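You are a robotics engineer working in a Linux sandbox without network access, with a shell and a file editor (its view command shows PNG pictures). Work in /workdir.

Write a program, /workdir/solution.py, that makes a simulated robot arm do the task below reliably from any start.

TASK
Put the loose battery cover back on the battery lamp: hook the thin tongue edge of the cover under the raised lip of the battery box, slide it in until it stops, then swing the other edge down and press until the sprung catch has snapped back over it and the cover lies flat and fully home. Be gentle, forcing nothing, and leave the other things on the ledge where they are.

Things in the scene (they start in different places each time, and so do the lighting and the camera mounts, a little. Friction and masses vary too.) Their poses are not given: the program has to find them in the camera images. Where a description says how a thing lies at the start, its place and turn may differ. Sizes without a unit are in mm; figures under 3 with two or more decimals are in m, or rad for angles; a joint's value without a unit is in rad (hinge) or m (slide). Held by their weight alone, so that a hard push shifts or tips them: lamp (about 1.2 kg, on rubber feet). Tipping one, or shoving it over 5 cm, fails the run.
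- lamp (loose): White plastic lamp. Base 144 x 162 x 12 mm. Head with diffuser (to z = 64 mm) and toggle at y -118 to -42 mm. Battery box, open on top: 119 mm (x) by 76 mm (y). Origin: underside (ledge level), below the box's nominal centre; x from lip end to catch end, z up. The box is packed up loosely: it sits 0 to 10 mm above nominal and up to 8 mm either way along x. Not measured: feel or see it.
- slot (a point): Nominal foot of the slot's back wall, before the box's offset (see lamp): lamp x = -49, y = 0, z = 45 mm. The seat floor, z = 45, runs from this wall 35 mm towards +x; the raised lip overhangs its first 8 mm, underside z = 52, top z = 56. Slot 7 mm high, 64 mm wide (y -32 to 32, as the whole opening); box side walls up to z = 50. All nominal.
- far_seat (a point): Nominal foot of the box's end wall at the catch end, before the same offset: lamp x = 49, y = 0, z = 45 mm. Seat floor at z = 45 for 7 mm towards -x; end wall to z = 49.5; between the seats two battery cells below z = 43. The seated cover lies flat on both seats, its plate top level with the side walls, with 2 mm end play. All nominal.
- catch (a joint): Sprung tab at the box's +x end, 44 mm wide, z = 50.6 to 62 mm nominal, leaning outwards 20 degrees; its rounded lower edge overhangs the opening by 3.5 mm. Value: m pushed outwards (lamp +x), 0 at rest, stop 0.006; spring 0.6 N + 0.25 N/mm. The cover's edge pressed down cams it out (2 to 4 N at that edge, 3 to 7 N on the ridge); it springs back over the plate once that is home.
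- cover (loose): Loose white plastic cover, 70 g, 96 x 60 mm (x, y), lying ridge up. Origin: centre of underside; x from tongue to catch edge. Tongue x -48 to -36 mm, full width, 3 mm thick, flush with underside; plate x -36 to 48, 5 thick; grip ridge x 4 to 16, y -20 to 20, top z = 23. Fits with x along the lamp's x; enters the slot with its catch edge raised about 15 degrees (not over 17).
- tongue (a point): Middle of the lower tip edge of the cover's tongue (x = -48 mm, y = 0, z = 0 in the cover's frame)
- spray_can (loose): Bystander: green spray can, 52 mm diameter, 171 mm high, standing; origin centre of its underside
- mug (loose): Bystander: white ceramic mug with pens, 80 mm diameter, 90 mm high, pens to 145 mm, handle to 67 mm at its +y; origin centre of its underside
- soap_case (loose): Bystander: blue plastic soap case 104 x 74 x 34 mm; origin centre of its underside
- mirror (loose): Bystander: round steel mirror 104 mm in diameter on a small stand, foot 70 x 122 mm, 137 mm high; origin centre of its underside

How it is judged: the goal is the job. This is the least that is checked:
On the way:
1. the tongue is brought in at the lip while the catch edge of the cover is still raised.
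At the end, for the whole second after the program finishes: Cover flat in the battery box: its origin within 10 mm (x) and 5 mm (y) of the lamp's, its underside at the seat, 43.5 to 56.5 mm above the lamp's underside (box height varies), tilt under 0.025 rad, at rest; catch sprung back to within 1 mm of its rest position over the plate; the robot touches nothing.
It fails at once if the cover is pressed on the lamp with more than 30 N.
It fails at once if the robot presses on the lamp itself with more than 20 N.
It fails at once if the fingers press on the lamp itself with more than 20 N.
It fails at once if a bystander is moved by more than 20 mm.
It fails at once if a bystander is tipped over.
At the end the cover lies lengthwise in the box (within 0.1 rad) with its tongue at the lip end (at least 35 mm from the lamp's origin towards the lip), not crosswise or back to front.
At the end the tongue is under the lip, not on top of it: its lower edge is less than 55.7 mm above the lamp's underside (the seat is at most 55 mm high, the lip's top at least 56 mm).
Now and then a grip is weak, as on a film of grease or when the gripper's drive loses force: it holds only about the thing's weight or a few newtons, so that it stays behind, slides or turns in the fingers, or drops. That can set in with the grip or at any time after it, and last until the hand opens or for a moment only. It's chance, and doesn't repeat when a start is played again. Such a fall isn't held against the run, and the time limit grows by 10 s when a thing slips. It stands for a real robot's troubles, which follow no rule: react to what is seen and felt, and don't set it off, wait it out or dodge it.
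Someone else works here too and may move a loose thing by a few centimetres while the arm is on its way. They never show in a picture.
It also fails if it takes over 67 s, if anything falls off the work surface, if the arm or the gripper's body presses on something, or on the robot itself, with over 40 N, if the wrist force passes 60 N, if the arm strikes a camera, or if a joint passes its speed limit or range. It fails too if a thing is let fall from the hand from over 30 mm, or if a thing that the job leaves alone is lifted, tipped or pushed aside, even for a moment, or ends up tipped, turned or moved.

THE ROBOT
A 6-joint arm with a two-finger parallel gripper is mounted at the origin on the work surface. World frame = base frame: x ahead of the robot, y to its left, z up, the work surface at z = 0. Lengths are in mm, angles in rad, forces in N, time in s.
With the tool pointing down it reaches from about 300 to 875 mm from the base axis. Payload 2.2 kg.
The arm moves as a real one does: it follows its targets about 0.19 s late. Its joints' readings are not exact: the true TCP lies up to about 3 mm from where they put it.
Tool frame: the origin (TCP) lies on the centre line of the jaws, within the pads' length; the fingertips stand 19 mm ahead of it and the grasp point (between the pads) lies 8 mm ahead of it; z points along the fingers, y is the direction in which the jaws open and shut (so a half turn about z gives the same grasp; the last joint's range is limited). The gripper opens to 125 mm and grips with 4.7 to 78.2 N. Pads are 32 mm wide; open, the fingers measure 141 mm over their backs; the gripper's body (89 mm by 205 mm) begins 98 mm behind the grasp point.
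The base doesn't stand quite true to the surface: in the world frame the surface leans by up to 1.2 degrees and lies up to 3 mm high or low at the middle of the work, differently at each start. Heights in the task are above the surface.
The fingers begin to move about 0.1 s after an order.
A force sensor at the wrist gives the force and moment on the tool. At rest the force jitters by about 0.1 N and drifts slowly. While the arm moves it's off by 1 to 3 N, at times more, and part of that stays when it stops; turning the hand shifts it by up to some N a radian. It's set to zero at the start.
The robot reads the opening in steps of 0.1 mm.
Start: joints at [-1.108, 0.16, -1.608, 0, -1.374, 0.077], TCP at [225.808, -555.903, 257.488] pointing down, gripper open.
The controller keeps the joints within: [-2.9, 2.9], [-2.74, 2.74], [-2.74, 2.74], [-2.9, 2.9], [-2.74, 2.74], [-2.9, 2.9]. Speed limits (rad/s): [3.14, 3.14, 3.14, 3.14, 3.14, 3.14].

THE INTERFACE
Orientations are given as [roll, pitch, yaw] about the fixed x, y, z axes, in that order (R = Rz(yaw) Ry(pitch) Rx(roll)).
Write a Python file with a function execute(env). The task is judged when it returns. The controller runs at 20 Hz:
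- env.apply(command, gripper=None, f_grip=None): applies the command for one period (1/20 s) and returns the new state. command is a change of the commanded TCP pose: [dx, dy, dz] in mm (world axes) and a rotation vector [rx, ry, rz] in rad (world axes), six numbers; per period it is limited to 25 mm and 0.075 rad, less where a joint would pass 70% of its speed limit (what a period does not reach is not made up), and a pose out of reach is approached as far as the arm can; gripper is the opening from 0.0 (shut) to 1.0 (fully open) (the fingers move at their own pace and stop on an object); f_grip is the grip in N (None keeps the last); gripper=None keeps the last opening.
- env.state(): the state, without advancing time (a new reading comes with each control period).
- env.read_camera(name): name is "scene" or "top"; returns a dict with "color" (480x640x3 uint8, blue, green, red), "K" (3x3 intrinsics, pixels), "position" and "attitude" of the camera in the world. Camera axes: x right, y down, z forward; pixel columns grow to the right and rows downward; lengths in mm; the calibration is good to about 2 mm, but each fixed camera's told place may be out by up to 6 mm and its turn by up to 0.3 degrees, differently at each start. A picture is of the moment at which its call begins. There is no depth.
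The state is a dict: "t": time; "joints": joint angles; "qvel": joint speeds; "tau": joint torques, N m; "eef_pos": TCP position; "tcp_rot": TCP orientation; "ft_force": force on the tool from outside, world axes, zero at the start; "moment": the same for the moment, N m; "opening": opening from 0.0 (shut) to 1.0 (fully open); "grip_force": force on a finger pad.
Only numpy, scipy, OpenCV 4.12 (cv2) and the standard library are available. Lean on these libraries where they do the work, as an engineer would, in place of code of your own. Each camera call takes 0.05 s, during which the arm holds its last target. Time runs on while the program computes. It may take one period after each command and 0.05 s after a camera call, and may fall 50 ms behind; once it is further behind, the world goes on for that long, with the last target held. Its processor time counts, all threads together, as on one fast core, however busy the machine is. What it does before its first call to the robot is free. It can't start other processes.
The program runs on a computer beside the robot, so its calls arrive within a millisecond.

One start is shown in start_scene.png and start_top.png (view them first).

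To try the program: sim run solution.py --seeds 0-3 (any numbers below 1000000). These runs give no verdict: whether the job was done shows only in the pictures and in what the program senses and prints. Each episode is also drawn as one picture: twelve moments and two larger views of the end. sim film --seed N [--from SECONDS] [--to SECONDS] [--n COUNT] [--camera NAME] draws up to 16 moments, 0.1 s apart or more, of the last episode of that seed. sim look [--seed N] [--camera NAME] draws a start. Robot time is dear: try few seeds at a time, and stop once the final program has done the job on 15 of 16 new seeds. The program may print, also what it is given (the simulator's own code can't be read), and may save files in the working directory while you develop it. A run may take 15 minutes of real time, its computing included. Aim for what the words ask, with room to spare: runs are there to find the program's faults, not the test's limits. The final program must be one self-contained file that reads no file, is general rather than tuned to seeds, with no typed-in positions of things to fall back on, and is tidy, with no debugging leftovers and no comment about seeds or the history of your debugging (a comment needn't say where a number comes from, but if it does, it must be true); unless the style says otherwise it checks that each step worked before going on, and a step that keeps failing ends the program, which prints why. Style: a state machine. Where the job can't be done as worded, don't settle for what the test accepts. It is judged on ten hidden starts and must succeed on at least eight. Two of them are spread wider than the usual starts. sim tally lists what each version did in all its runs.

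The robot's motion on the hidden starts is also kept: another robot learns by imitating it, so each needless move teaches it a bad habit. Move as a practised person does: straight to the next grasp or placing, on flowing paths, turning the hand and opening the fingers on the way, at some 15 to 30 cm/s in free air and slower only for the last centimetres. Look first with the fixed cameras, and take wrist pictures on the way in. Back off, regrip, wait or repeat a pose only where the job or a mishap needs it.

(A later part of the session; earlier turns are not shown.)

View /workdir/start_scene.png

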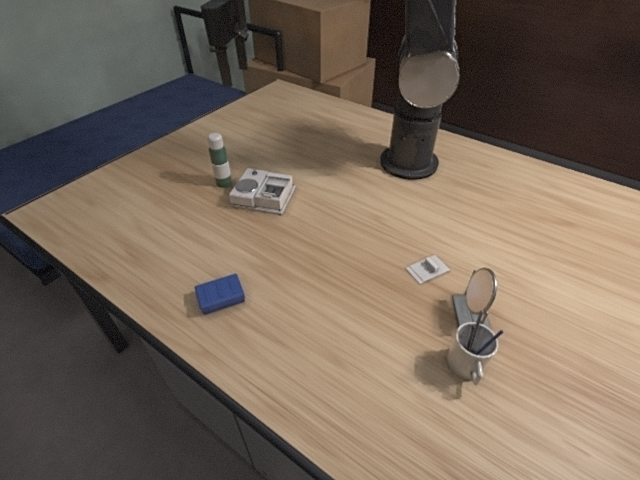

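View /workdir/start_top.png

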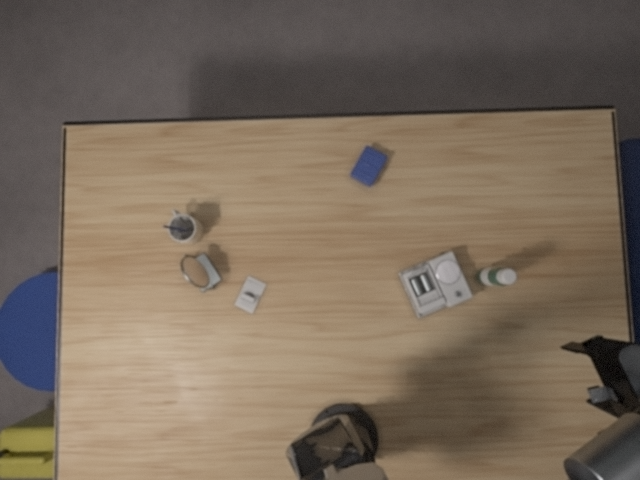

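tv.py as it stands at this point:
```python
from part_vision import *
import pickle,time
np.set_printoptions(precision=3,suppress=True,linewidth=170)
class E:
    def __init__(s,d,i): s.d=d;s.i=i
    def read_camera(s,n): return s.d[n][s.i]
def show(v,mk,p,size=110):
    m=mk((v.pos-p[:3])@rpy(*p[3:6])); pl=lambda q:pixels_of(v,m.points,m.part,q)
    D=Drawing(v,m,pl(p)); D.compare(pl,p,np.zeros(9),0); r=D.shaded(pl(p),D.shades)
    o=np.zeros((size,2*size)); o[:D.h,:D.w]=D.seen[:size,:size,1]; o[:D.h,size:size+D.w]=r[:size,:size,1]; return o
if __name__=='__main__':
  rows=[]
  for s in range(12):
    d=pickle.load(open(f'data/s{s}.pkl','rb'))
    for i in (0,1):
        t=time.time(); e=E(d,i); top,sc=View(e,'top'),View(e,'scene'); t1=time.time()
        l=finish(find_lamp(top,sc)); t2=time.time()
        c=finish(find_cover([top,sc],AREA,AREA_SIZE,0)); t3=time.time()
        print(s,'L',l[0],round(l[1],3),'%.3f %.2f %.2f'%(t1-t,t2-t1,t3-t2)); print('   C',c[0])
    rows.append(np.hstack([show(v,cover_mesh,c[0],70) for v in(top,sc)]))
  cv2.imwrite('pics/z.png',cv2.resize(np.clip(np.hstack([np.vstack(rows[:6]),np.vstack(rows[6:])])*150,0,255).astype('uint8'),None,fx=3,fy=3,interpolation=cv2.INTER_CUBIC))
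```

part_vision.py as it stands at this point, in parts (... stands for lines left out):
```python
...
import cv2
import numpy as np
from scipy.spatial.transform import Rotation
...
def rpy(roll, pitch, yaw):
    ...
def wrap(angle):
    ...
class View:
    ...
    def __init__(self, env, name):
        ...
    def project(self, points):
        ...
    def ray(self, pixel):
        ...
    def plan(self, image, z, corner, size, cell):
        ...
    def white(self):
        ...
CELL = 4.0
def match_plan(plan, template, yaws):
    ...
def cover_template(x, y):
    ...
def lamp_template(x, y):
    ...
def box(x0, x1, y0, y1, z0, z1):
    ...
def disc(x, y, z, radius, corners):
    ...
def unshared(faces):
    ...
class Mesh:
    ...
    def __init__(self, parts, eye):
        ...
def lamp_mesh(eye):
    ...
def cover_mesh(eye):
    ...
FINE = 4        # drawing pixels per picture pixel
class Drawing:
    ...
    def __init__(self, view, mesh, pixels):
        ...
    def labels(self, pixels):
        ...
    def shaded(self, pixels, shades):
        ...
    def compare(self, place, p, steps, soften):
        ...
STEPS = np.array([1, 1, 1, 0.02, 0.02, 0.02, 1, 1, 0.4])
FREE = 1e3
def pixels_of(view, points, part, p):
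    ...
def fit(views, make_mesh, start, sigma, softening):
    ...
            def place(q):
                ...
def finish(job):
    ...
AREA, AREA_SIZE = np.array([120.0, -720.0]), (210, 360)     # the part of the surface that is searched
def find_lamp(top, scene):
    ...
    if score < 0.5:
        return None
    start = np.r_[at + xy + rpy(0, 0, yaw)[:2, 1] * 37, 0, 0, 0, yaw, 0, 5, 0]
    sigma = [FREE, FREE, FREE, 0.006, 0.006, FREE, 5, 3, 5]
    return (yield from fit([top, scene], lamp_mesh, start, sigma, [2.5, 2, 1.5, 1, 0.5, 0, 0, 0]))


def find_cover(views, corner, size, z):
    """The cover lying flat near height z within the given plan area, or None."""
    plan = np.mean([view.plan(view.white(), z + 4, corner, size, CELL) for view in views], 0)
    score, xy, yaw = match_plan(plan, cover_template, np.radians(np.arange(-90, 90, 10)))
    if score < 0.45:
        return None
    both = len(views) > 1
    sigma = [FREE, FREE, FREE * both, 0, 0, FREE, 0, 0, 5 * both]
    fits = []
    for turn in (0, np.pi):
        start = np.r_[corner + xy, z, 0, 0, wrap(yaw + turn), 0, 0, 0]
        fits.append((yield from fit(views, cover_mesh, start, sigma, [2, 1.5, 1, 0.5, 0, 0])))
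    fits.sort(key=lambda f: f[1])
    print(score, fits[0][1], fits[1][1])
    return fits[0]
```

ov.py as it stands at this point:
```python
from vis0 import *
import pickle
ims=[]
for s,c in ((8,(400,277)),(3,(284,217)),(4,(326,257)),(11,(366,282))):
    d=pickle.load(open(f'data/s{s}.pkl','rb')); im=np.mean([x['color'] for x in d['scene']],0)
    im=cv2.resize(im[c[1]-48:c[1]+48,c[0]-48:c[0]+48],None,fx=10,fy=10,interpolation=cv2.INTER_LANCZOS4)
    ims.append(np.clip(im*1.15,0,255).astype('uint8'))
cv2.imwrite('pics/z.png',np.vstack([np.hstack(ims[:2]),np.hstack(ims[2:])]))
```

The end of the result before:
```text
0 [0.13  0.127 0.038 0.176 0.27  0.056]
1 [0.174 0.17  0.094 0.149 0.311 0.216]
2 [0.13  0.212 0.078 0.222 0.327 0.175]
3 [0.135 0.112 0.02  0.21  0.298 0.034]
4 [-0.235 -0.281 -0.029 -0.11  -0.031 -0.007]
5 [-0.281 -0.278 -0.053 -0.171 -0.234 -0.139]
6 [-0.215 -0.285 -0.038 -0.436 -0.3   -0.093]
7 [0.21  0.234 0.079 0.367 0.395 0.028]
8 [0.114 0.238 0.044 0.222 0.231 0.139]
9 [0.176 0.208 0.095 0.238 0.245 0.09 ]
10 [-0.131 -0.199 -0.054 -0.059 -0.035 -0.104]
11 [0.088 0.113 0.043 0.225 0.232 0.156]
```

```bash
cd /workdir; python3 - <<'E'
s=open('part_vision.py').read()
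a=s.index('def find_cover')
s=s[:a]+'''def ridge_evidence(view, p):
    """Positive where the pose shows the ridge's bright top and the dark step behind the tongue."""
    brightness = np.ascontiguousarray(view.planes[..., 1])

    def strip(xs, half_width, z):
        points = np.stack(np.meshgrid(xs, np.linspace(-half_width, half_width, 12), z), -1).reshape(1, -1, 3)
        pixels = pixels_of(view, points, 0, p).astype(np.float32)
        return cv2.remap(brightness, pixels, None, cv2.INTER_CUBIC).mean()

    ridge = 2 * strip([7, 10, 13], 16, 23) - strip([0, 2, 18, 20], 16, 5) - strip([-1, 1, 19, 21], 16, 23)
    step = strip([-43, -42, -32, -31], 22, 4) - strip([-37.5, -36.5], 22, 3.5)
    return ridge + 2 * step


def find_cover(views, corner, size, z):
    """The cover lying flat near height z within the given plan area, or None."""
    plan = np.mean([view.plan(view.white(), z + 4, corner, size, CELL) for view in views], 0)
    score, xy, yaw = match_plan(plan, cover_template, np.radians(np.arange(-90, 90, 10)))
    if score < 0.45:
        return None
    both = len(views) > 1
    sigma = [FREE, FREE, FREE * both, 0, 0, FREE, 0, 0, 5 * both]
    p, _ = yield from fit(views, cover_mesh, np.r_[corner + xy, z, 0, 0, yaw, 0, 0, 0], sigma, [2, 1.5, 1, 0.5])
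    ends = [p, p + np.pi * np.eye(9)[5]]
    p = max(ends, key=lambda q: sum(ridge_evidence(view, q) for view in views))
    return (yield from fit(views, cover_mesh, p, sigma, [0.5, 0, 0]))
'''
open('part_vision.py','w').write(s)
E
cat > logwrap.py <<'E'

import pickle as _pk, os as _os, traceback as _tb
class _Log:
    def __init__(s,env): s.env=env; s.rows=[]; s.pics=[]; s.marks=[]; s.last=env.state()
    def state(s): return s.env.state()
    def apply(s,c,gripper=None,f_grip=None):
        st=s.env.apply(c,gripper=gripper,f_grip=f_grip); s.rows.append(dict(st,cmd=np.array(c),g=gripper)); s.last=st; return st
    def read_camera(s,n):
        st=s.env.state(); r=s.env.read_camera(n); s.pics.append((n,r,st)); return r
_execute=execute
def execute(env):
    global LOG
    LOG=L=_Log(env)
    try: _execute(L)
    except Exception: print(_tb.format_exc()[-900:])
    finally:
        name='r_%.3f'%L.pics[0][1]['position'][0]; print('LOG',name)
        _pk.dump((L.rows,L.pics,L.marks),open('/workdir/runs/%s.pkl'%name,'wb'))
E
cat > go.sh <<'E'
#!/bin/bash
# go.sh seeds files...
s=$1; shift; mkdir -p runs; cat "$@" logwrap.py > dev.py; sim run dev.py --seeds $s | tee run.log | grep -v '^    LOG'
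python3 - <<'P'
import re,os
for b in re.split(r'(?m)^(?=seed \d+)',open('run.log').read()):
    m=re.search(r'seed (\d+).*LOG (r_[\d.]+)',b,re.S)
    if m: os.rename(f'runs/{m[2]}.pkl',f'runs/s{m[1]}.pkl')
P
E
chmod +x go.sh
cat > exp1.py <<'E'

def execute(env):
    np.set_printoptions(precision=2,suppress=True,linewidth=150)
    top,sc=View(env,'top'),View(env,'scene')
    l,_=finish(find_lamp(top,sc)); c,_=finish(find_cover([top,sc],AREA,AREA_SIZE,0))
    st=env.state(); print(st['t'],l,c)
    M=np.array([[0,-1,0],[-1,0,0],[0,0,-1.]])
    class A: pass
    A.P=st['eef_pos'].copy(); A.R=rpy(*st['tcp_rot'])@M.T; A.s=st
    def mark(n): env.marks.append((n,A.s['t']))
    def step(P,R=None,**k):
        R=A.R if R is None else R
        A.s=env.apply(np.r_[P-A.P,Rotation.from_matrix(R@A.R.T).as_rotvec()],**k); A.P,A.R=P,R
    def move(P,R,T,**k):
        P0,R0=A.P,A.R; w=Rotation.from_matrix(R@R0.T).as_rotvec(); n=int(T*20)
        for i in range(1,n+1):
            u=i/n; u=u*u*(3-2*u); step(P0+(P-P0)*u,Rotation.from_rotvec(w*u).as_matrix()@R0,**k)
    def hold(T,**k):
        for i in range(int(T*20)): step(A.P,**k)
    def guard(d,v,F,dist):
        for i in range(int(dist/v*20)):
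            if i==0: f0=A.s['ft_force']
            step(A.P+d*v/20)
            if -(A.s['ft_force']-f0)@d>F: break
    def err(P,R): print('err',A.s['eef_pos']-P,1000*Rotation.from_matrix(rpy(*A.s['tcp_rot'])@M.T@R.T).as_rotvec(),A.s['joints'])
    Rc=rpy(0,0,c[5]); g=c[:3]+Rc@[10,0,24]; Z=np.array([0,0,1.])
    mark('go');move(g+200*Z,Rc,2.5,gripper=0.3); View(env,'scene'); move(g+22*Z,Rc,1.2); hold(.6); err(A.P,Rc); View(env,'scene');View(env,'top')
    mark('touch');guard(-Z,10,4,40); hold(.7); print('touch',A.s['eef_pos']-g); mark('back');move(A.P+3*Z,Rc,.3); hold(.4)
    mark('grip');hold(1,gripper=0,f_grip=40); print(A.s['opening']*125); View(env,'scene')
    mark('lift');move(A.P+100*Z,Rc,1); View(env,'scene');View(env,'top')
    Rl=rpy(0,0,l[5]); Rt=rpy(0,-np.radians(15),l[5]); tip=l[:3]+Rl@[l[6]-30,0,45+l[7]]; h=tip+Rt@[58,0,25]
    mark('carry');move(h+45*Z,Rt,2); View(env,'scene');move(h+20*Z,Rt,.5); hold(.6); err(A.P,Rt); View(env,'scene');View(env,'top')
    mark('land');guard(-Z,8,3,35); hold(.6); print('land',A.s['eef_pos']-h);View(env,'scene')
    mark('up');move(A.P+2.5*Z,Rt,.3); hold(.5)
    mark('left');guard(Rl[:,1],4,3,6); hold(.5); mark('right');guard(-Rl[:,1],4,6,10); hold(.5)
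    mark('mid'); move(A.P+Rl[:,1]*3,Rt,.4); hold(.4)
    mark('in');guard(-Rl[:,0],8,3,28); hold(.6);print('in',Rl.T@(A.s['eef_pos']-h));View(env,'scene')
E
./go.sh 3 part_vision.py exp1.py
cat > pl.py <<'E'
import pickle,sys,numpy as np,cv2
from scipy.spatial.transform import Rotation as Rot
rows,pics,marks=pickle.load(open(f'runs/s{sys.argv[1]}.pkl','rb'))
t=np.array([r['t'] for r in rows]); G=lambda k:np.array([r[k] for r in rows])
t0=float(sys.argv[2]) if len(sys.argv)>2 else t[0]; t1=float(sys.argv[3]) if len(sys.argv)>3 else t[-1]
m=(t>=t0)&(t<=t1); P=G('eef_pos'); C=np.cumsum(G('cmd')[:,:3],0)+pics[0][2]['eef_pos']
Rt=Rot.from_euler('xyz',G('tcp_rot')); y=Rt[np.flatnonzero(m)[-1]].as_matrix()[:,1]; a=np.arctan2(y[1],y[0]); a=(a+np.pi/2)%np.pi-np.pi/2
Rz=Rot.from_euler('z',a).as_matrix()
ser=[('F',G('ft_force')@Rz),('M',G('moment')@Rz),('pos',(P-P[m][-1])@Rz),('pos-cmd',(P-C)@Rz),('open/grip',np.c_[G('opening')*125,G('grip_force')])]
W,H=1700,280; out=[]
for n,d in ser:
    im=np.full((H,W,3),255,np.uint8); d=d[m]
    if n in('pos','pos-cmd'): d=np.clip(d,-35,35)
    lo,hi=d.min()-1e-6,d.max(); X=lambda x:(60+(x-t0)/(t1-t0)*(W-70)); Y=lambda v:H-10-(v-lo)/(hi-lo)*(H-20)
    st=10**np.floor(np.log10((hi-lo)/2)); st*= 2 if (hi-lo)/st>12 else 1
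    for v in np.arange(np.ceil(lo/st)*st,hi,st): cv2.line(im,(60,int(Y(v))),(W,int(Y(v))),(220,)*3); cv2.putText(im,'%.3g'%round(v,4),(0,int(Y(v))),0,.45,(0,0,0))
    for x in np.arange(np.ceil(t0),t1): cv2.line(im,(int(X(x)),0),(int(X(x)),H),(230,)*3); cv2.putText(im,'%d'%x,(int(X(x)),H-2),0,.4,(0,0,0))
    for k,x in marks: cv2.line(im,(int(X(x)),0),(int(X(x)),H),(200,150,200)); cv2.putText(im,k,(int(X(x)),26),0,.45,(120,0,120))
    for k in range(d.shape[1]): cv2.polylines(im,[np.c_[X(t[m]),Y(d[:,k])].astype(np.int32)],False,[(0,0,255),(0,160,0),(255,0,0)][k],1,16)
    cv2.putText(im,n,(70,12),0,.5,(0,0,0)); out.append(im)
cv2.imwrite('pics/p.png',np.vstack(out))
E
python3 pl.py 3; ls pics
```

View /workdir/pics/p.png

```text
seed 3: ran (28.07 s, 0.17 s of it while the program computed)
  peaks (forces smoothed over 0.04 s; joint_speed as a share of its limit): {'wrist_N': 14.81, 'joint_speed': 0.32}; upsets: ['cover was moved 25 mm at 2.1 s']
  printed:
    0.2667 [536.22 -87.44  -8.37   0.    -0.02   0.07  -5.3    4.52   1.16] [594.34  85.28  -6.48   0.     0.     0.24   0.     0.     1.47]
    err [ 1.55 -4.77  6.05] [-10.29  -1.49   0.5 ] [ 0.22  0.38 -1.76 -0.01 -1.    1.55]
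    touch [ 1.55 -4.71  4.99]
    11.207413627639156
    err [ 1.41 -4.85  5.84] [-10.07   0.61  -2.31] [-0.11 -0.02 -2.11  0.05 -0.79  1.37]
    land [ 1.99 -5.03  5.79]
    in [-15.17  -6.44   8.9 ]
seed 3 drawn, picture: /workdir/pics/film_15_3.png
1 run
all_scene.png
all_top.png
film_15_3.png
look_2.png
p.png
z.png
```

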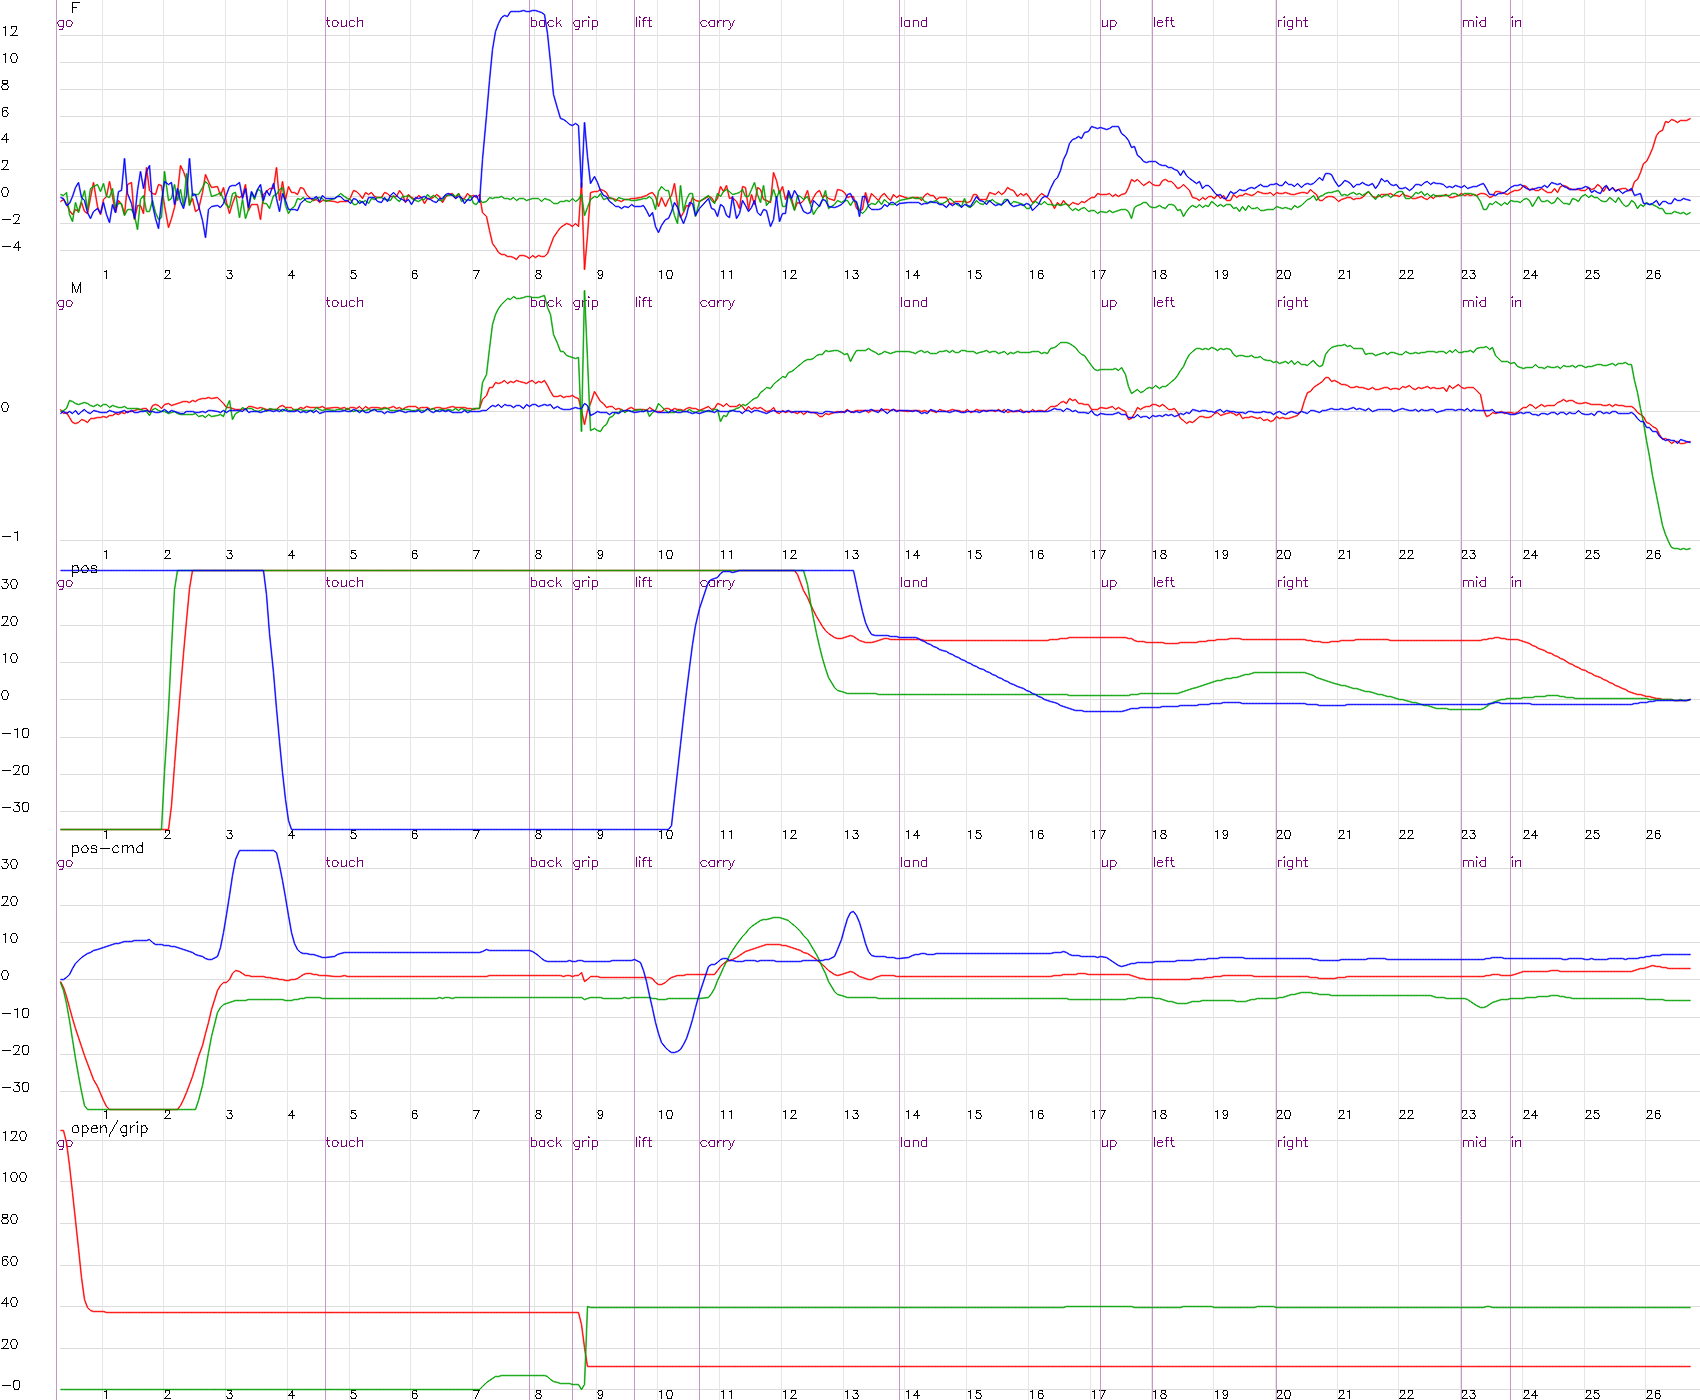

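View /workdir/pics/film_15_3.png

```bash
cd /workdir; cat > pp.py <<'E'
import pickle,sys,numpy as np,cv2
from part_vision import *
rows,pics,marks=pickle.load(open(f'runs/s{sys.argv[1]}.pkl','rb'))
class E:
    def __init__(s,r): s.r=r
    def read_camera(s,n): return s.r
ims=[]
for n,r,st in pics[2:]:
    v=View(E(r),n); c=np.clip(v.project(st['eef_pos']).astype(int),60,[580,420])
    im=cv2.resize(r['color'][c[1]-60:c[1]+60,c[0]-60:c[0]+60],None,fx=4,fy=4,interpolation=cv2.INTER_CUBIC)
    cv2.putText(im,'%s %.1f'%(n,st['t']),(5,20),0,.6,(0,255,255)); ims.append(im)
ims=ims[-16:]
while len(ims)%4: ims.append(ims[0]*0)
cv2.imwrite('pics/z.png',np.vstack([np.hstack(ims[i:i+4]) for i in range(0,len(ims),4)]))
E
python3 pp.py 3
```

View /workdir/pics/z.png

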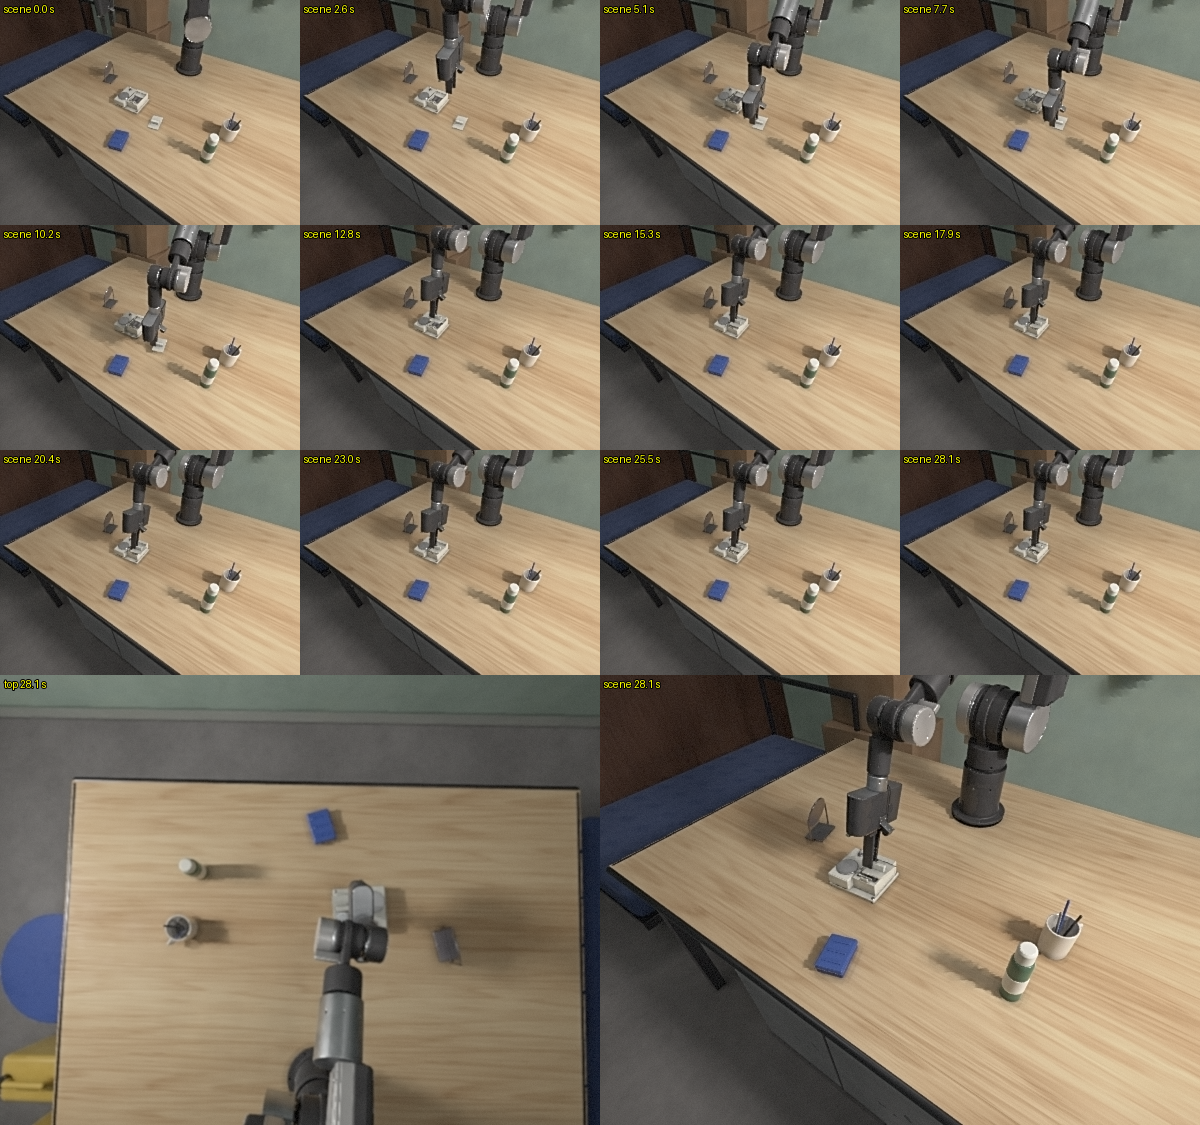

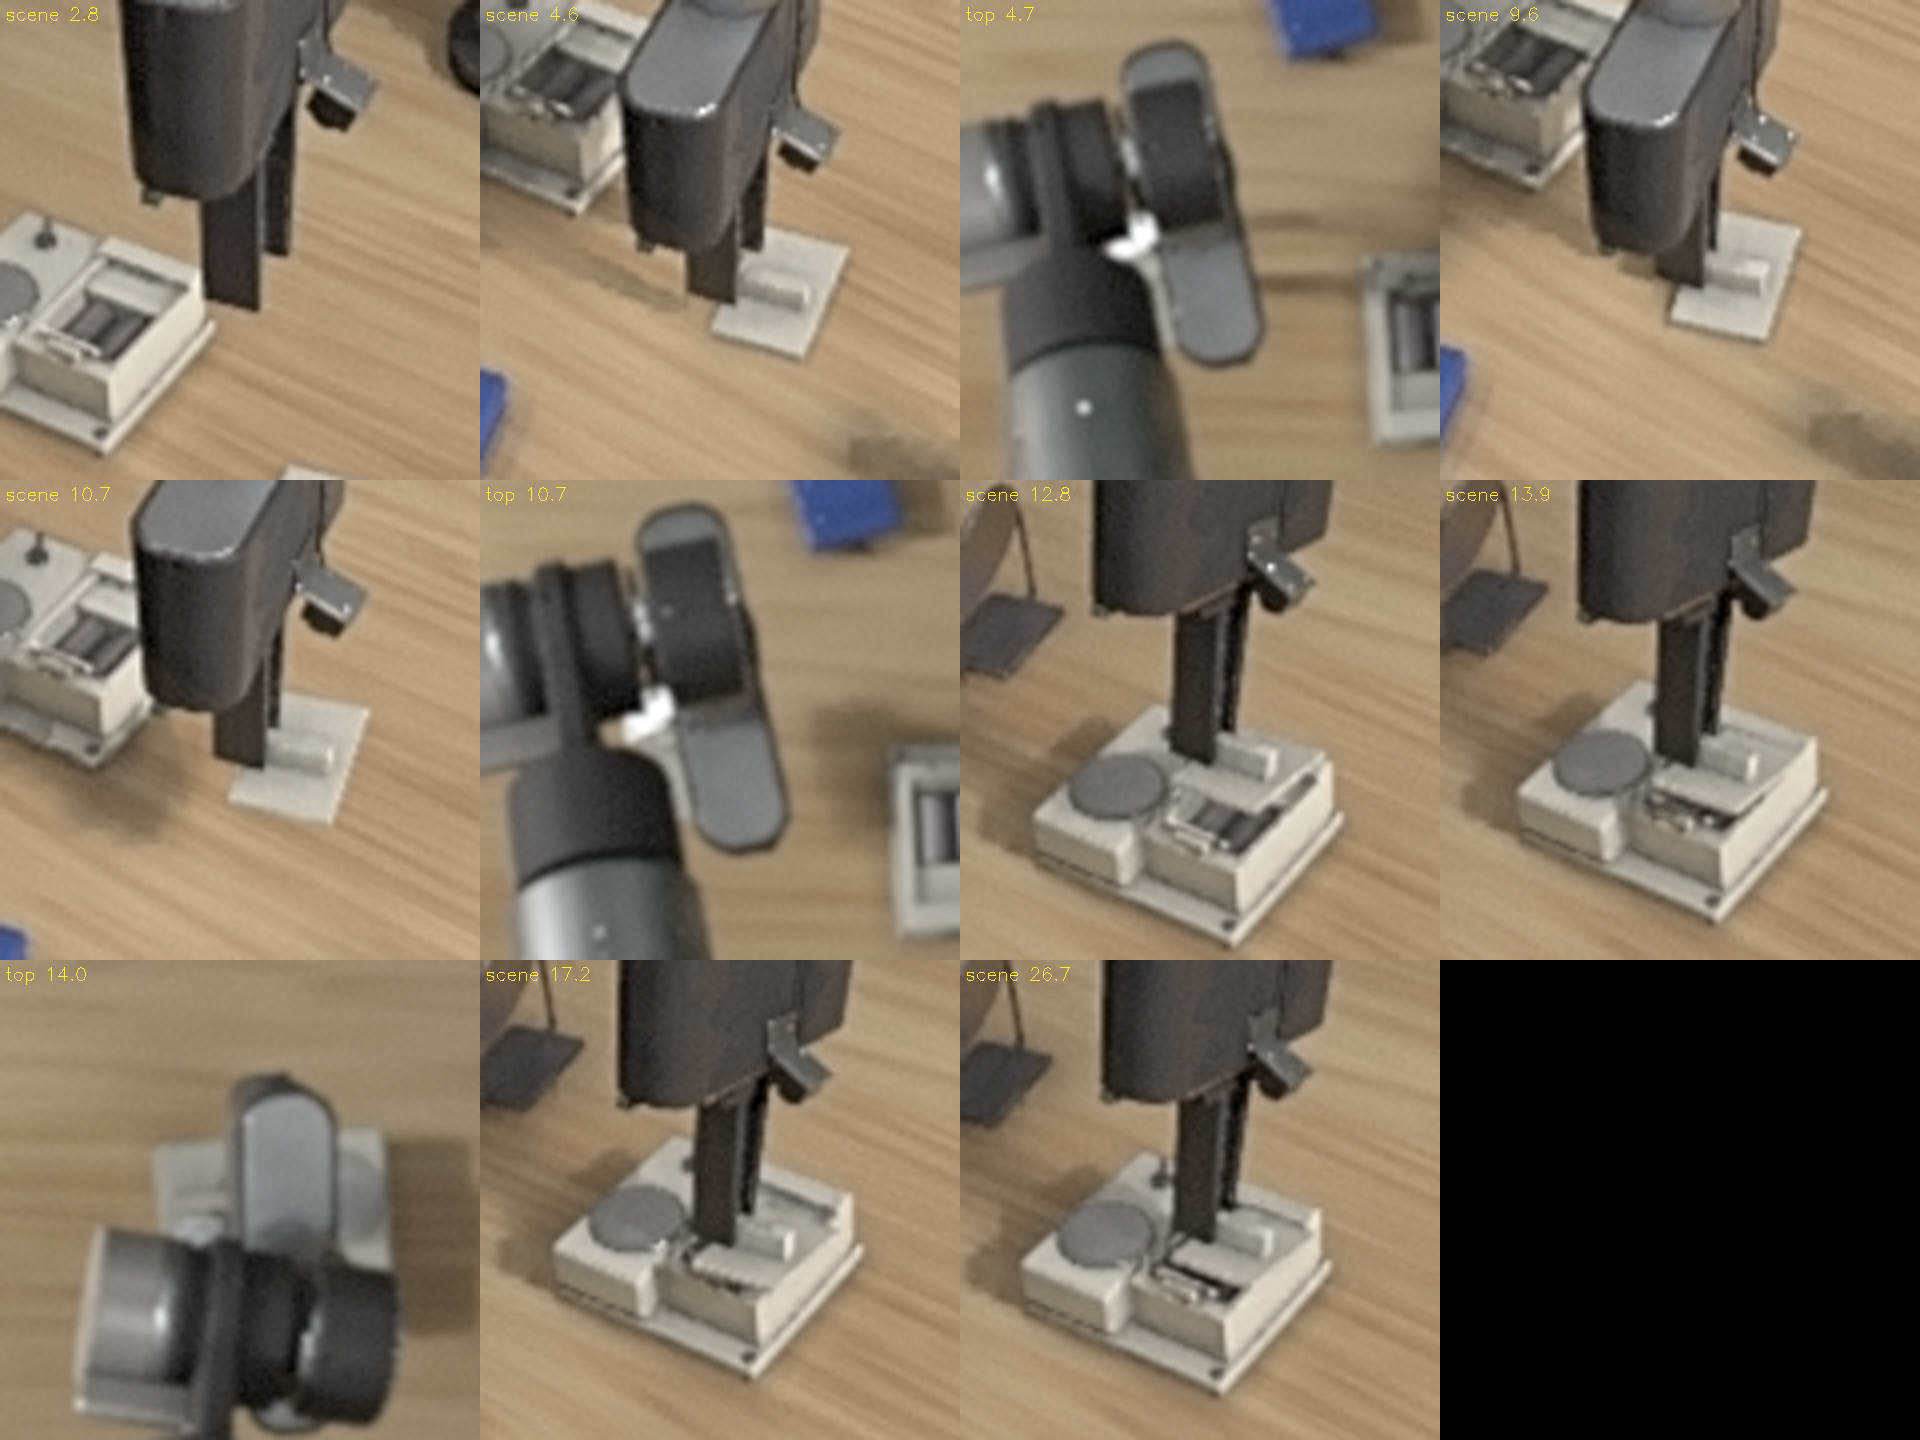

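```bash
cd /workdir; cat > idn.py <<'E'
import pickle,numpy as np
from tv import *
from scipy.optimize import least_squares
rows,pics,marks=pickle.load(open('runs/s3.pkl','rb'))
G=lambda k:np.array([r[k] for r in rows]); t=G('t'); P=G('eef_pos'); C=np.cumsum(G('cmd')[:,:3],0)+pics[0][2]['eef_pos']
tt=np.r_[t[0]-.05,t]; CC=np.vstack([pics[0][2]['eef_pos'],C])
def pred(d,tau):
    g=np.arange(0,t[-1]+.01,.005); u=np.stack([np.interp(g-d,tt,CC[:,k]) for k in range(3)],1); y=u.copy(); a=1-np.exp(-.005/tau)
    for i in range(1,len(g)): y[i]=y[i-1]+a*(u[i]-y[i-1])
    return np.stack([np.interp(t,g,y[:,k]) for k in range(3)],1)
m=((t>2.8)&(t<7))|((t>9.8)&(t<16))
def f(x): e=(P-pred(*x))[m]; return (e-e.mean(0)).ravel()
r=least_squares(f,[.1,.08],diff_step=1e-2); print(r.x,np.std(r.fun))
e=P-pred(*r.x)
Rs=Rotation.from_euler('xyz',G('tcp_rot')); Rc=Rotation.from_euler('xyz',pics[0][2]['tcp_rot'])
for i in range(len(t)):
    Rc=Rotation.from_rotvec(rows[i]['cmd'][3:])*Rc
    if i%4==0 and t[i]<19: print('%.2f'%t[i],e[i].round(1),((Rs[i]*Rc.inv()).as_rotvec()*1000).round(1),rows[i]['ft_force'].round(1),rows[i]['moment'].round(2),rows[i]['cmd'][:3].round(1))
class E2:
    def __init__(s,r): s.r=r
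    def read_camera(s,n): return s.r
for k in (1,2):
    v=View(E2(pics[k][1]),'scene'); print(finish(find_cover([v],np.array([594,85.])-150,(75,75),-6.5)))
E
python3 idn.py
```

```text
[0.104 0.075] 0.38552011761817623
0.32 [-0. -0.  0.] [0.  0.  0.1] [-0.4  0.1 -0.1] [ 0.02 -0.   -0.02] [ 0.4  0.8 -0. ]
0.52 [-0.3 -1.8  2.3] [-3.5 -0.3  0.9] [-1.2 -2.  -0. ] [-0.09  0.07 -0.01] [ 3.7  6.3 -0.3]
0.72 [ 1.  -3.5  4.8] [-7.6 -1.7  5.2] [-1.1  0.4 -0.3] [-0.07  0.06  0.01] [ 6.4 10.8 -0.6]
0.92 [ 1.7 -3.9  5.7] [-8.5 -2.1  9.4] [-0.8  0.8 -0.9] [-0.05  0.05  0.  ] [ 8.5 14.4 -0.8]
1.12 [ 1.9 -4.4  6.3] [-9.  -2.4 12. ] [ 1.1  0.  -1.9] [-0.03  0.03  0.01] [10.1 16.9 -0.9]
1.32 [ 2.1 -4.9  6.7] [-9.4 -2.9 13.9] [-0.6 -0.5  0.5] [-0.01  0.03  0.  ] [11.  18.5 -1. ]
1.52 [ 2.1 -5.5  6.9] [-9.5 -3.6 15.3] [-1.6 -1.5 -1.6] [ 0.    0.03 -0.  ] [11.4 19.2 -1. ]
1.72 [ 1.9 -6.   7.1] [-9.2 -4.2 16.2] [ 2.2 -0.9  1.8] [0.03 0.   0.01] [11.2 18.8 -1. ]
1.92 [-0.1 -5.9  6.1] [-8.1 -1.7 16.5] [ 1.  -1.7 -2.4] [ 0.05  0.01 -0.01] [10.4 17.4 -0.9]
2.12 [-0.6 -6.1  6.1] [-8.1 -1.  15.7] [-1.6 -0.3  1. ] [ 0.05 -0.01  0.01] [ 9.  15.1 -0.8]
2.32 [-1.2 -6.   5.8] [-8.3  0.2 13.7] [ 1.9 -0.5 -0.9] [ 0.08 -0.02 -0.01] [ 7.  11.8 -0.6]
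2.52 [-1.5 -5.5  5.2] [-8.6  0.7 10.9] [-1.1  0.1  0.1] [ 0.08 -0.01 -0.01] [ 4.5  7.5 -0.4]
2.72 [-0.9 -5.   4.8] [-8.8 -0.5  6.9] [ 1.  1. -1.] [ 0.11 -0.01  0.01] [ 1.3  2.2 -0.1]
2.97 [ 0.3 -5.8  5.5] [-10.3  -0.7   1. ] [ 0.7 -0.2 -0.5] [ 0.06 -0.03  0.01] [ 0.   0.  -4.1]
3.17 [ 2.8 -5.3  7.5] [-9.7 -5.1 -0.6] [0.  0.3 0.9] [ 0.02 -0.02  0.01] [ 0.   0.  -8.8]
3.37 [ 1.5 -5.2  5.3] [-10.3  -0.8  -0.4] [-0.9 -1.1 -0.8] [ 0.04  0.03 -0.01] [  0.    0.  -10.9]
3.57 [ 1.3 -5.1  5.5] [-10.4   0.3  -0.4] [-1.8  0.4  0.9] [ 0.03  0.01 -0.01] [  0.    0.  -10.6]
3.77 [ 0.9 -5.2  5.4] [-10.7   1.4  -0.4] [0.6 0.1 1. ] [0.02 0.02 0.  ] [ 0.   0.  -7.9]
3.97 [ 0.3 -5.4  5.3] [-10.9   2.5  -0.4] [-0.2 -0.7 -0.3] [0.03 0.03 0.01] [ 0.   0.  -2.6]
4.17 [ 0.8 -5.1  6.2] [-10.6   0.8  -0. ] [ 0.1 -0.1 -1.1] [0.01 0.02 0.01] [0. 0. 0.]
4.37 [ 2.  -4.7  6.8] [-10.1  -2.4   0.4] [-0.1 -0.5 -0.1] [0.03 0.01 0.01] [0. 0. 0.]
4.57 [ 1.6 -4.8  6.2] [-10.2  -1.6   0.4] [-0.3 -0.1  0.1] [ 0.04  0.01 -0.  ] [0. 0. 0.]
4.87 [ 1.4 -4.8  5.9] [-10.3  -1.2   0.5] [-0.4  0.2 -0. ] [0.02 0.02 0.  ] [ 0.   0.  -0.5]
5.07 [ 1.2 -4.8  5.6] [-10.4  -0.8   0.5] [ 0.5 -0.6 -0.2] [0.03 0.   0.01] [ 0.   0.  -0.5]
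5.27 [ 1.2 -4.8  5.6] [-10.4  -0.8   0.4] [ 0.3 -0.3 -0.7] [ 0.04  0.01 -0.01] [ 0.   0.  -0.5]
5.47 [ 1.2 -4.8  5.6] [-10.4  -0.8   0.4] [-0.  -0.1 -0.3] [ 0.03  0.02 -0.  ] [ 0.   0.  -0.5]
5.67 [ 1.2 -4.8  5.7] [-10.3  -0.8   0.3] [ 0.  -0.3  0.1] [ 0.03  0.01 -0.01] [ 0.   0.  -0.5]
5.87 [ 1.2 -4.8  5.7] [-10.3  -0.8   0.4] [ 0.1  0.  -0.2] [0.02 0.02 0.  ] [ 0.   0.  -0.5]
6.07 [ 1.2 -4.8  5.7] [-10.3  -0.8   0.4] [-0.2 -0.3 -0.1] [ 0.04  0.01 -0.  ] [ 0.   0.  -0.5]
6.27 [ 1.2 -4.8  5.7] [-10.3  -0.8   0.3] [-0.2  0.1 -0.1] [0.03 0.02 0.02] [ 0.   0.  -0.5]
6.47 [ 1.2 -4.8  5.7] [-10.3  -0.8   0.4] [ 0.1 -0.3 -0.2] [0.03 0.02 0.  ] [ 0.   0.  -0.5]
6.67 [ 1.2 -4.8  5.7] [-10.2  -0.8   0.3] [0.2 0.2 0.1] [ 0.04  0.01 -0.  ] [ 0.   0.  -0.5]
6.87 [ 1.2 -4.8  5.6] [-10.2  -0.8   0.3] [-0.1 -0.2 -0.5] [0.03 0.02 0.01] [ 0.   0.  -0.5]
7.07 [ 1.2 -4.8  5.7] [-10.2  -0.8   0.3] [-0.1 -0.6  0.1] [ 0.02  0.02 -0.  ] [ 0.   0.  -0.5]
7.27 [ 1.4 -4.7  6.8] [-10.3  -0.7   0.7] [-2.5 -0.3  8.6] [0.15 0.5  0.03] [0. 0. 0.]
7.47 [ 1.5 -4.7  7.9] [-10.5  -0.4   1. ] [-4.3 -0.3 13.4] [0.17 0.84 0.03] [0. 0. 0.]
7.67 [ 1.5 -4.7  8. ] [-10.5  -0.4   1. ] [-4.5 -0.4 13.8] [0.16 0.9  0.04] [0. 0. 0.]
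7.87 [ 1.5 -4.7  8. ] [-10.5  -0.4   1. ] [-4.4 -0.6 13.8] [0.16 0.9  0.05] [0. 0. 0.]
8.07 [ 1.5 -4.7  7.9] [-10.5  -0.4   1. ] [-4.4 -0.5 13.8] [0.17 0.9  0.04] [0.  0.  0.7]
8.27 [ 1.5 -4.7  6.2] [-10.4  -0.8   0.8] [-3.6 -0.6 10. ] [0.1  0.76 0.06] [0. 0. 0.]
8.47 [ 1.4 -4.7  5.2] [-10.2  -0.9   0.6] [-2.2 -0.6  5.7] [0.08 0.47 0.02] [0. 0. 0.]
8.67 [ 1.4 -4.7  5.1] [-10.3  -0.9   0.6] [-2.  -0.5  5.5] [0.08 0.41 0.03] [0. 0. 0.]
8.87 [ 0.4 -5.   4.9] [-10.8   1.4   0.7] [-2.8 -1.   3. ] [-0.02  0.4   0.05] [0. 0. 0.]
9.07 [ 1.1 -4.8  5. ] [-10.3  -0.5   0.2] [0.5 0.3 0.5] [ 0.09 -0.15 -0.01] [0. 0. 0.]
9.27 [ 1.  -4.8  5.1] [-10.3  -0.4   0.2] [-0.1 -0.2 -0.5] [ 0.04 -0.03 -0.01] [0. 0. 0.]
9.47 [ 1.  -4.8  5.3] [-10.2  -0.5   0.2] [-0.2 -0.3 -0.7] [-0.   -0.    0.01] [0. 0. 0.]
9.72 [ 1.  -4.8  5.4] [-10.2  -0.7   0.2] [-0.1 -0.2 -0.7] [0.01 0.01 0.  ] [0.  0.  0.7]
9.92 [ 0.6 -4.9  5.1] [-10.3  -0.4   0.1] [ 0.3 -0.2 -1.2] [ 0.01 -0.01  0.01] [0.  0.  5.2]
10.12 [-0.2 -5.2  4.9] [-10.8   1.4  -0.2] [-0.8  0.4 -1.7] [ 0.02  0.01 -0.01] [0.  0.  7.3]
10.32 [ 1.5 -4.9  6.1] [-10.5  -1.7   0.3] [-0.5 -2.  -0.8] [ 0.02  0.01 -0.  ] [0. 0. 7.]
10.52 [ 1.8 -4.9  5.9] [-10.6  -2.3   0.6] [-0.8  0.1 -0.5] [ 0.03  0.02 -0.01] [0.  0.  4.3]
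10.82 [ 1.6 -4.8  5.2] [-10.4  -1.4   0.8] [-0.   0.1 -0.1] [0.04 0.   0.01] [-0.1 -0.3  0. ]
11.02 [ 1.6 -4.4  5.8] [-11.5   8.3   6.8] [ 0.8  0.1 -0.6] [ 0.06 -0.07  0.  ] [-0.8 -2.6  0.1]
11.22 [ 1.  -4.5  5.7] [-12.4  19.   12.5] [-0.1  0.1 -0. ] [0.04 0.01 0.01] [-1.3 -4.4  0.2]
11.42 [ 1.1 -4.9  5.9] [-13.7  26.2  17. ] [ 0.7  0.  -0.7] [0.01 0.05 0.01] [-1.7 -5.6  0.3]
11.62 [ 1.2 -5.1  6.1] [-15.   31.2  20. ] [ 0.7  0.2 -1.2] [0.02 0.11 0.01] [-1.9 -6.3  0.3]
11.82 [ 1.4 -5.5  6.2] [-16.4  33.6  21.7] [-0.4 -0.4 -2.2] [-0.01  0.18  0.  ] [-2.  -6.5  0.3]
12.02 [ 1.4 -5.   6.1] [-15.5  33.6  20.7] [ 0.8 -0.7 -1.3] [-0.01  0.27  0.  ] [-1.9 -6.2  0.3]
12.22 [ 1.4 -4.8  6. ] [-14.7  30.8  18.2] [-0.9 -1.1  0.4] [-0.03  0.32  0.  ] [-1.6 -5.3  0.2]
12.42 [ 1.3 -4.7  5.9] [-13.6  25.1  13.8] [ 0.4 -0.  -1.3] [-0.03  0.4  -0.  ] [-1.2 -4.   0.2]
12.62 [ 1.3 -4.6  5.8] [-12.3  16.7   7.8] [ 0.5 -0.7 -0.7] [-0.07  0.44 -0.01] [-0.6 -2.1  0.1]
12.87 [ 1.3 -4.4  5.7] [-10.4   4.1  -0.8] [-0.3 -0.6 -0.8] [-0.04  0.47 -0.01] [ 0.   0.  -0.7]
13.07 [ 2.2 -4.6  6.5] [-10.4  -1.3  -1.6] [-0.  -0.3  0.1] [-0.02  0.45  0.01] [ 0.   0.  -3.7]
13.27 [ 1.2 -4.5  5.6] [-9.9  1.1 -2. ] [-1.  -1.1 -1.5] [-0.03  0.47 -0.01] [ 0.   0.  -1.9]
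13.47 [ 0.6 -4.7  5.4] [-9.7  2.8 -2.3] [ 0.3 -0.5 -1. ] [-0.03  0.47  0.02] [0. 0. 0.]
13.67 [ 1.6 -4.9  6.1] [-10.1   0.3  -2.3] [ 0.2 -0.2 -0.6] [-0.02  0.46  0.  ] [0. 0. 0.]
13.87 [ 1.4 -4.9  5.9] [-10.    0.6  -2.4] [-0.  -0.4 -0.7] [-0.03  0.46  0.  ] [0. 0. 0.]
14.17 [ 1.4 -4.9  5.8] [-10.    0.7  -2.4] [-0.1 -0.2 -0.4] [-0.02  0.45  0.01] [ 0.   0.  -0.4]
14.37 [ 1.2 -4.8  5.6] [-10.    1.1  -2.4] [ 0.3 -0.4 -0.5] [-0.03  0.47 -0.01] [ 0.   0.  -0.4]
14.57 [ 1.2 -4.8  5.6] [-10.    1.   -2.4] [-0.  -0.6 -0.6] [-0.02  0.47  0.  ] [ 0.   0.  -0.4]
14.77 [ 1.2 -4.8  5.6] [-10.    1.   -2.4] [-0.5 -0.3 -0.7] [-0.02  0.47 -0.  ] [ 0.   0.  -0.4]
14.97 [ 1.2 -4.8  5.7] [-10.    1.   -2.4] [-0.3 -0.2 -0.6] [-0.03  0.47 -0.  ] [ 0.   0.  -0.4]
15.17 [ 1.2 -4.8  5.7] [-10.    1.   -2.4] [ 0.2 -0.3 -0. ] [-0.02  0.45 -0.  ] [ 0.   0.  -0.4]
15.37 [ 1.2 -4.8  5.7] [-10.    1.   -2.4] [ 0.4 -0.3 -0.3] [-0.02  0.46  0.01] [ 0.   0.  -0.4]
15.57 [ 1.2 -4.9  5.7] [-10.    1.   -2.4] [ 0.2 -0.6 -0.6] [-0.03  0.46  0.  ] [ 0.   0.  -0.4]
15.77 [ 1.2 -4.8  5.7] [-10.    1.   -2.4] [ 0.5 -0.4 -0.7] [-0.03  0.45  0.  ] [ 0.   0.  -0.4]
15.97 [ 1.2 -4.9  5.7] [-10.    1.   -2.4] [ 0.2 -0.8 -0.5] [-0.03  0.45 -0.  ] [ 0.   0.  -0.4]
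16.17 [ 1.3 -4.9  5.7] [-10.    0.9  -2.4] [ 0.  -0.5 -0.6] [-0.02  0.47  0.  ] [ 0.   0.  -0.4]
16.37 [ 1.4 -4.9  5.8] [-10.1   0.7  -2.4] [-0.3 -0.6  0.6] [0.01 0.49 0.01] [ 0.   0.  -0.4]
16.57 [ 1.7 -5.   6.2] [-10.3   0.1  -2.3] [-0.3 -0.6  2.8] [ 0.04  0.54 -0.  ] [ 0.   0.  -0.4]
16.77 [ 2.  -5.   6.4] [-10.4  -0.5  -2.4] [-0.4 -0.9  4.3] [0.06 0.5  0.01] [0. 0. 0.]
16.97 [ 2.  -5.   6.3] [-10.4  -0.6  -2.5] [-0.2 -1.1  4.9] [ 0.03  0.39 -0.01] [0. 0. 0.]
17.17 [ 1.9 -5.   6.2] [-10.3  -0.6  -2.5] [ 0.2 -1.1  5.1] [ 0.01  0.33 -0.01] [0. 0. 0.]
17.42 [ 1.9 -5.   5.9] [-10.3  -0.6  -2.5] [ 0.3 -1.1  5.2] [-0.01  0.33 -0.01] [0.  0.  0.6]
17.62 [ 1.7 -5.   4.8] [-10.3  -0.4  -2.4] [ 0.7 -1.1  4.2] [-0.07  0.19 -0.05] [0. 0. 0.]
17.82 [ 0.9 -4.8  4.7] [-9.8  1.4 -2.5] [ 1.1 -0.6  2.9] [ 0.01  0.15 -0.04] [0. 0. 0.]
18.02 [ 0.5 -4.7  4.8] [-9.6  2.  -2.5] [ 0.9 -0.7  2.6] [ 0.04  0.18 -0.03] [0. 0. 0.]
18.22 [ 0.4 -4.9  4.9] [-9.5  2.1 -3. ] [ 1.3 -0.8  2.3] [ 0.02  0.2  -0.02] [-0.   0.2  0. ]
18.42 [ 0.5 -5.6  5.1] [-9.1  2.  -4.5] [ 0.7 -1.   1.9] [-0.03  0.28 -0.03] [-0.   0.2  0. ]
18.62 [ 0.6 -5.3  5.3] [-9.7  2.2 -3.2] [ 0.5 -0.8  1.3] [-0.11  0.43 -0.02] [-0.   0.2  0. ]
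18.82 [ 0.9 -4.9  5.5] [-9.7  2.1 -2.6] [-0.  -0.8  0.6] [-0.07  0.48  0.01] [-0.   0.2  0. ]
(array([592.334,  88.439,  -6.5  ,   0.   ,   0.   ,   0.239,   0.   ,   0.   ,   0.   ]), np.float32(0.19118705))
(array([579.556, 109.753,  -6.5  ,   0.   ,   0.   ,   0.237,   0.   ,   0.   ,   0.   ]), np.float32(0.17221275))
```

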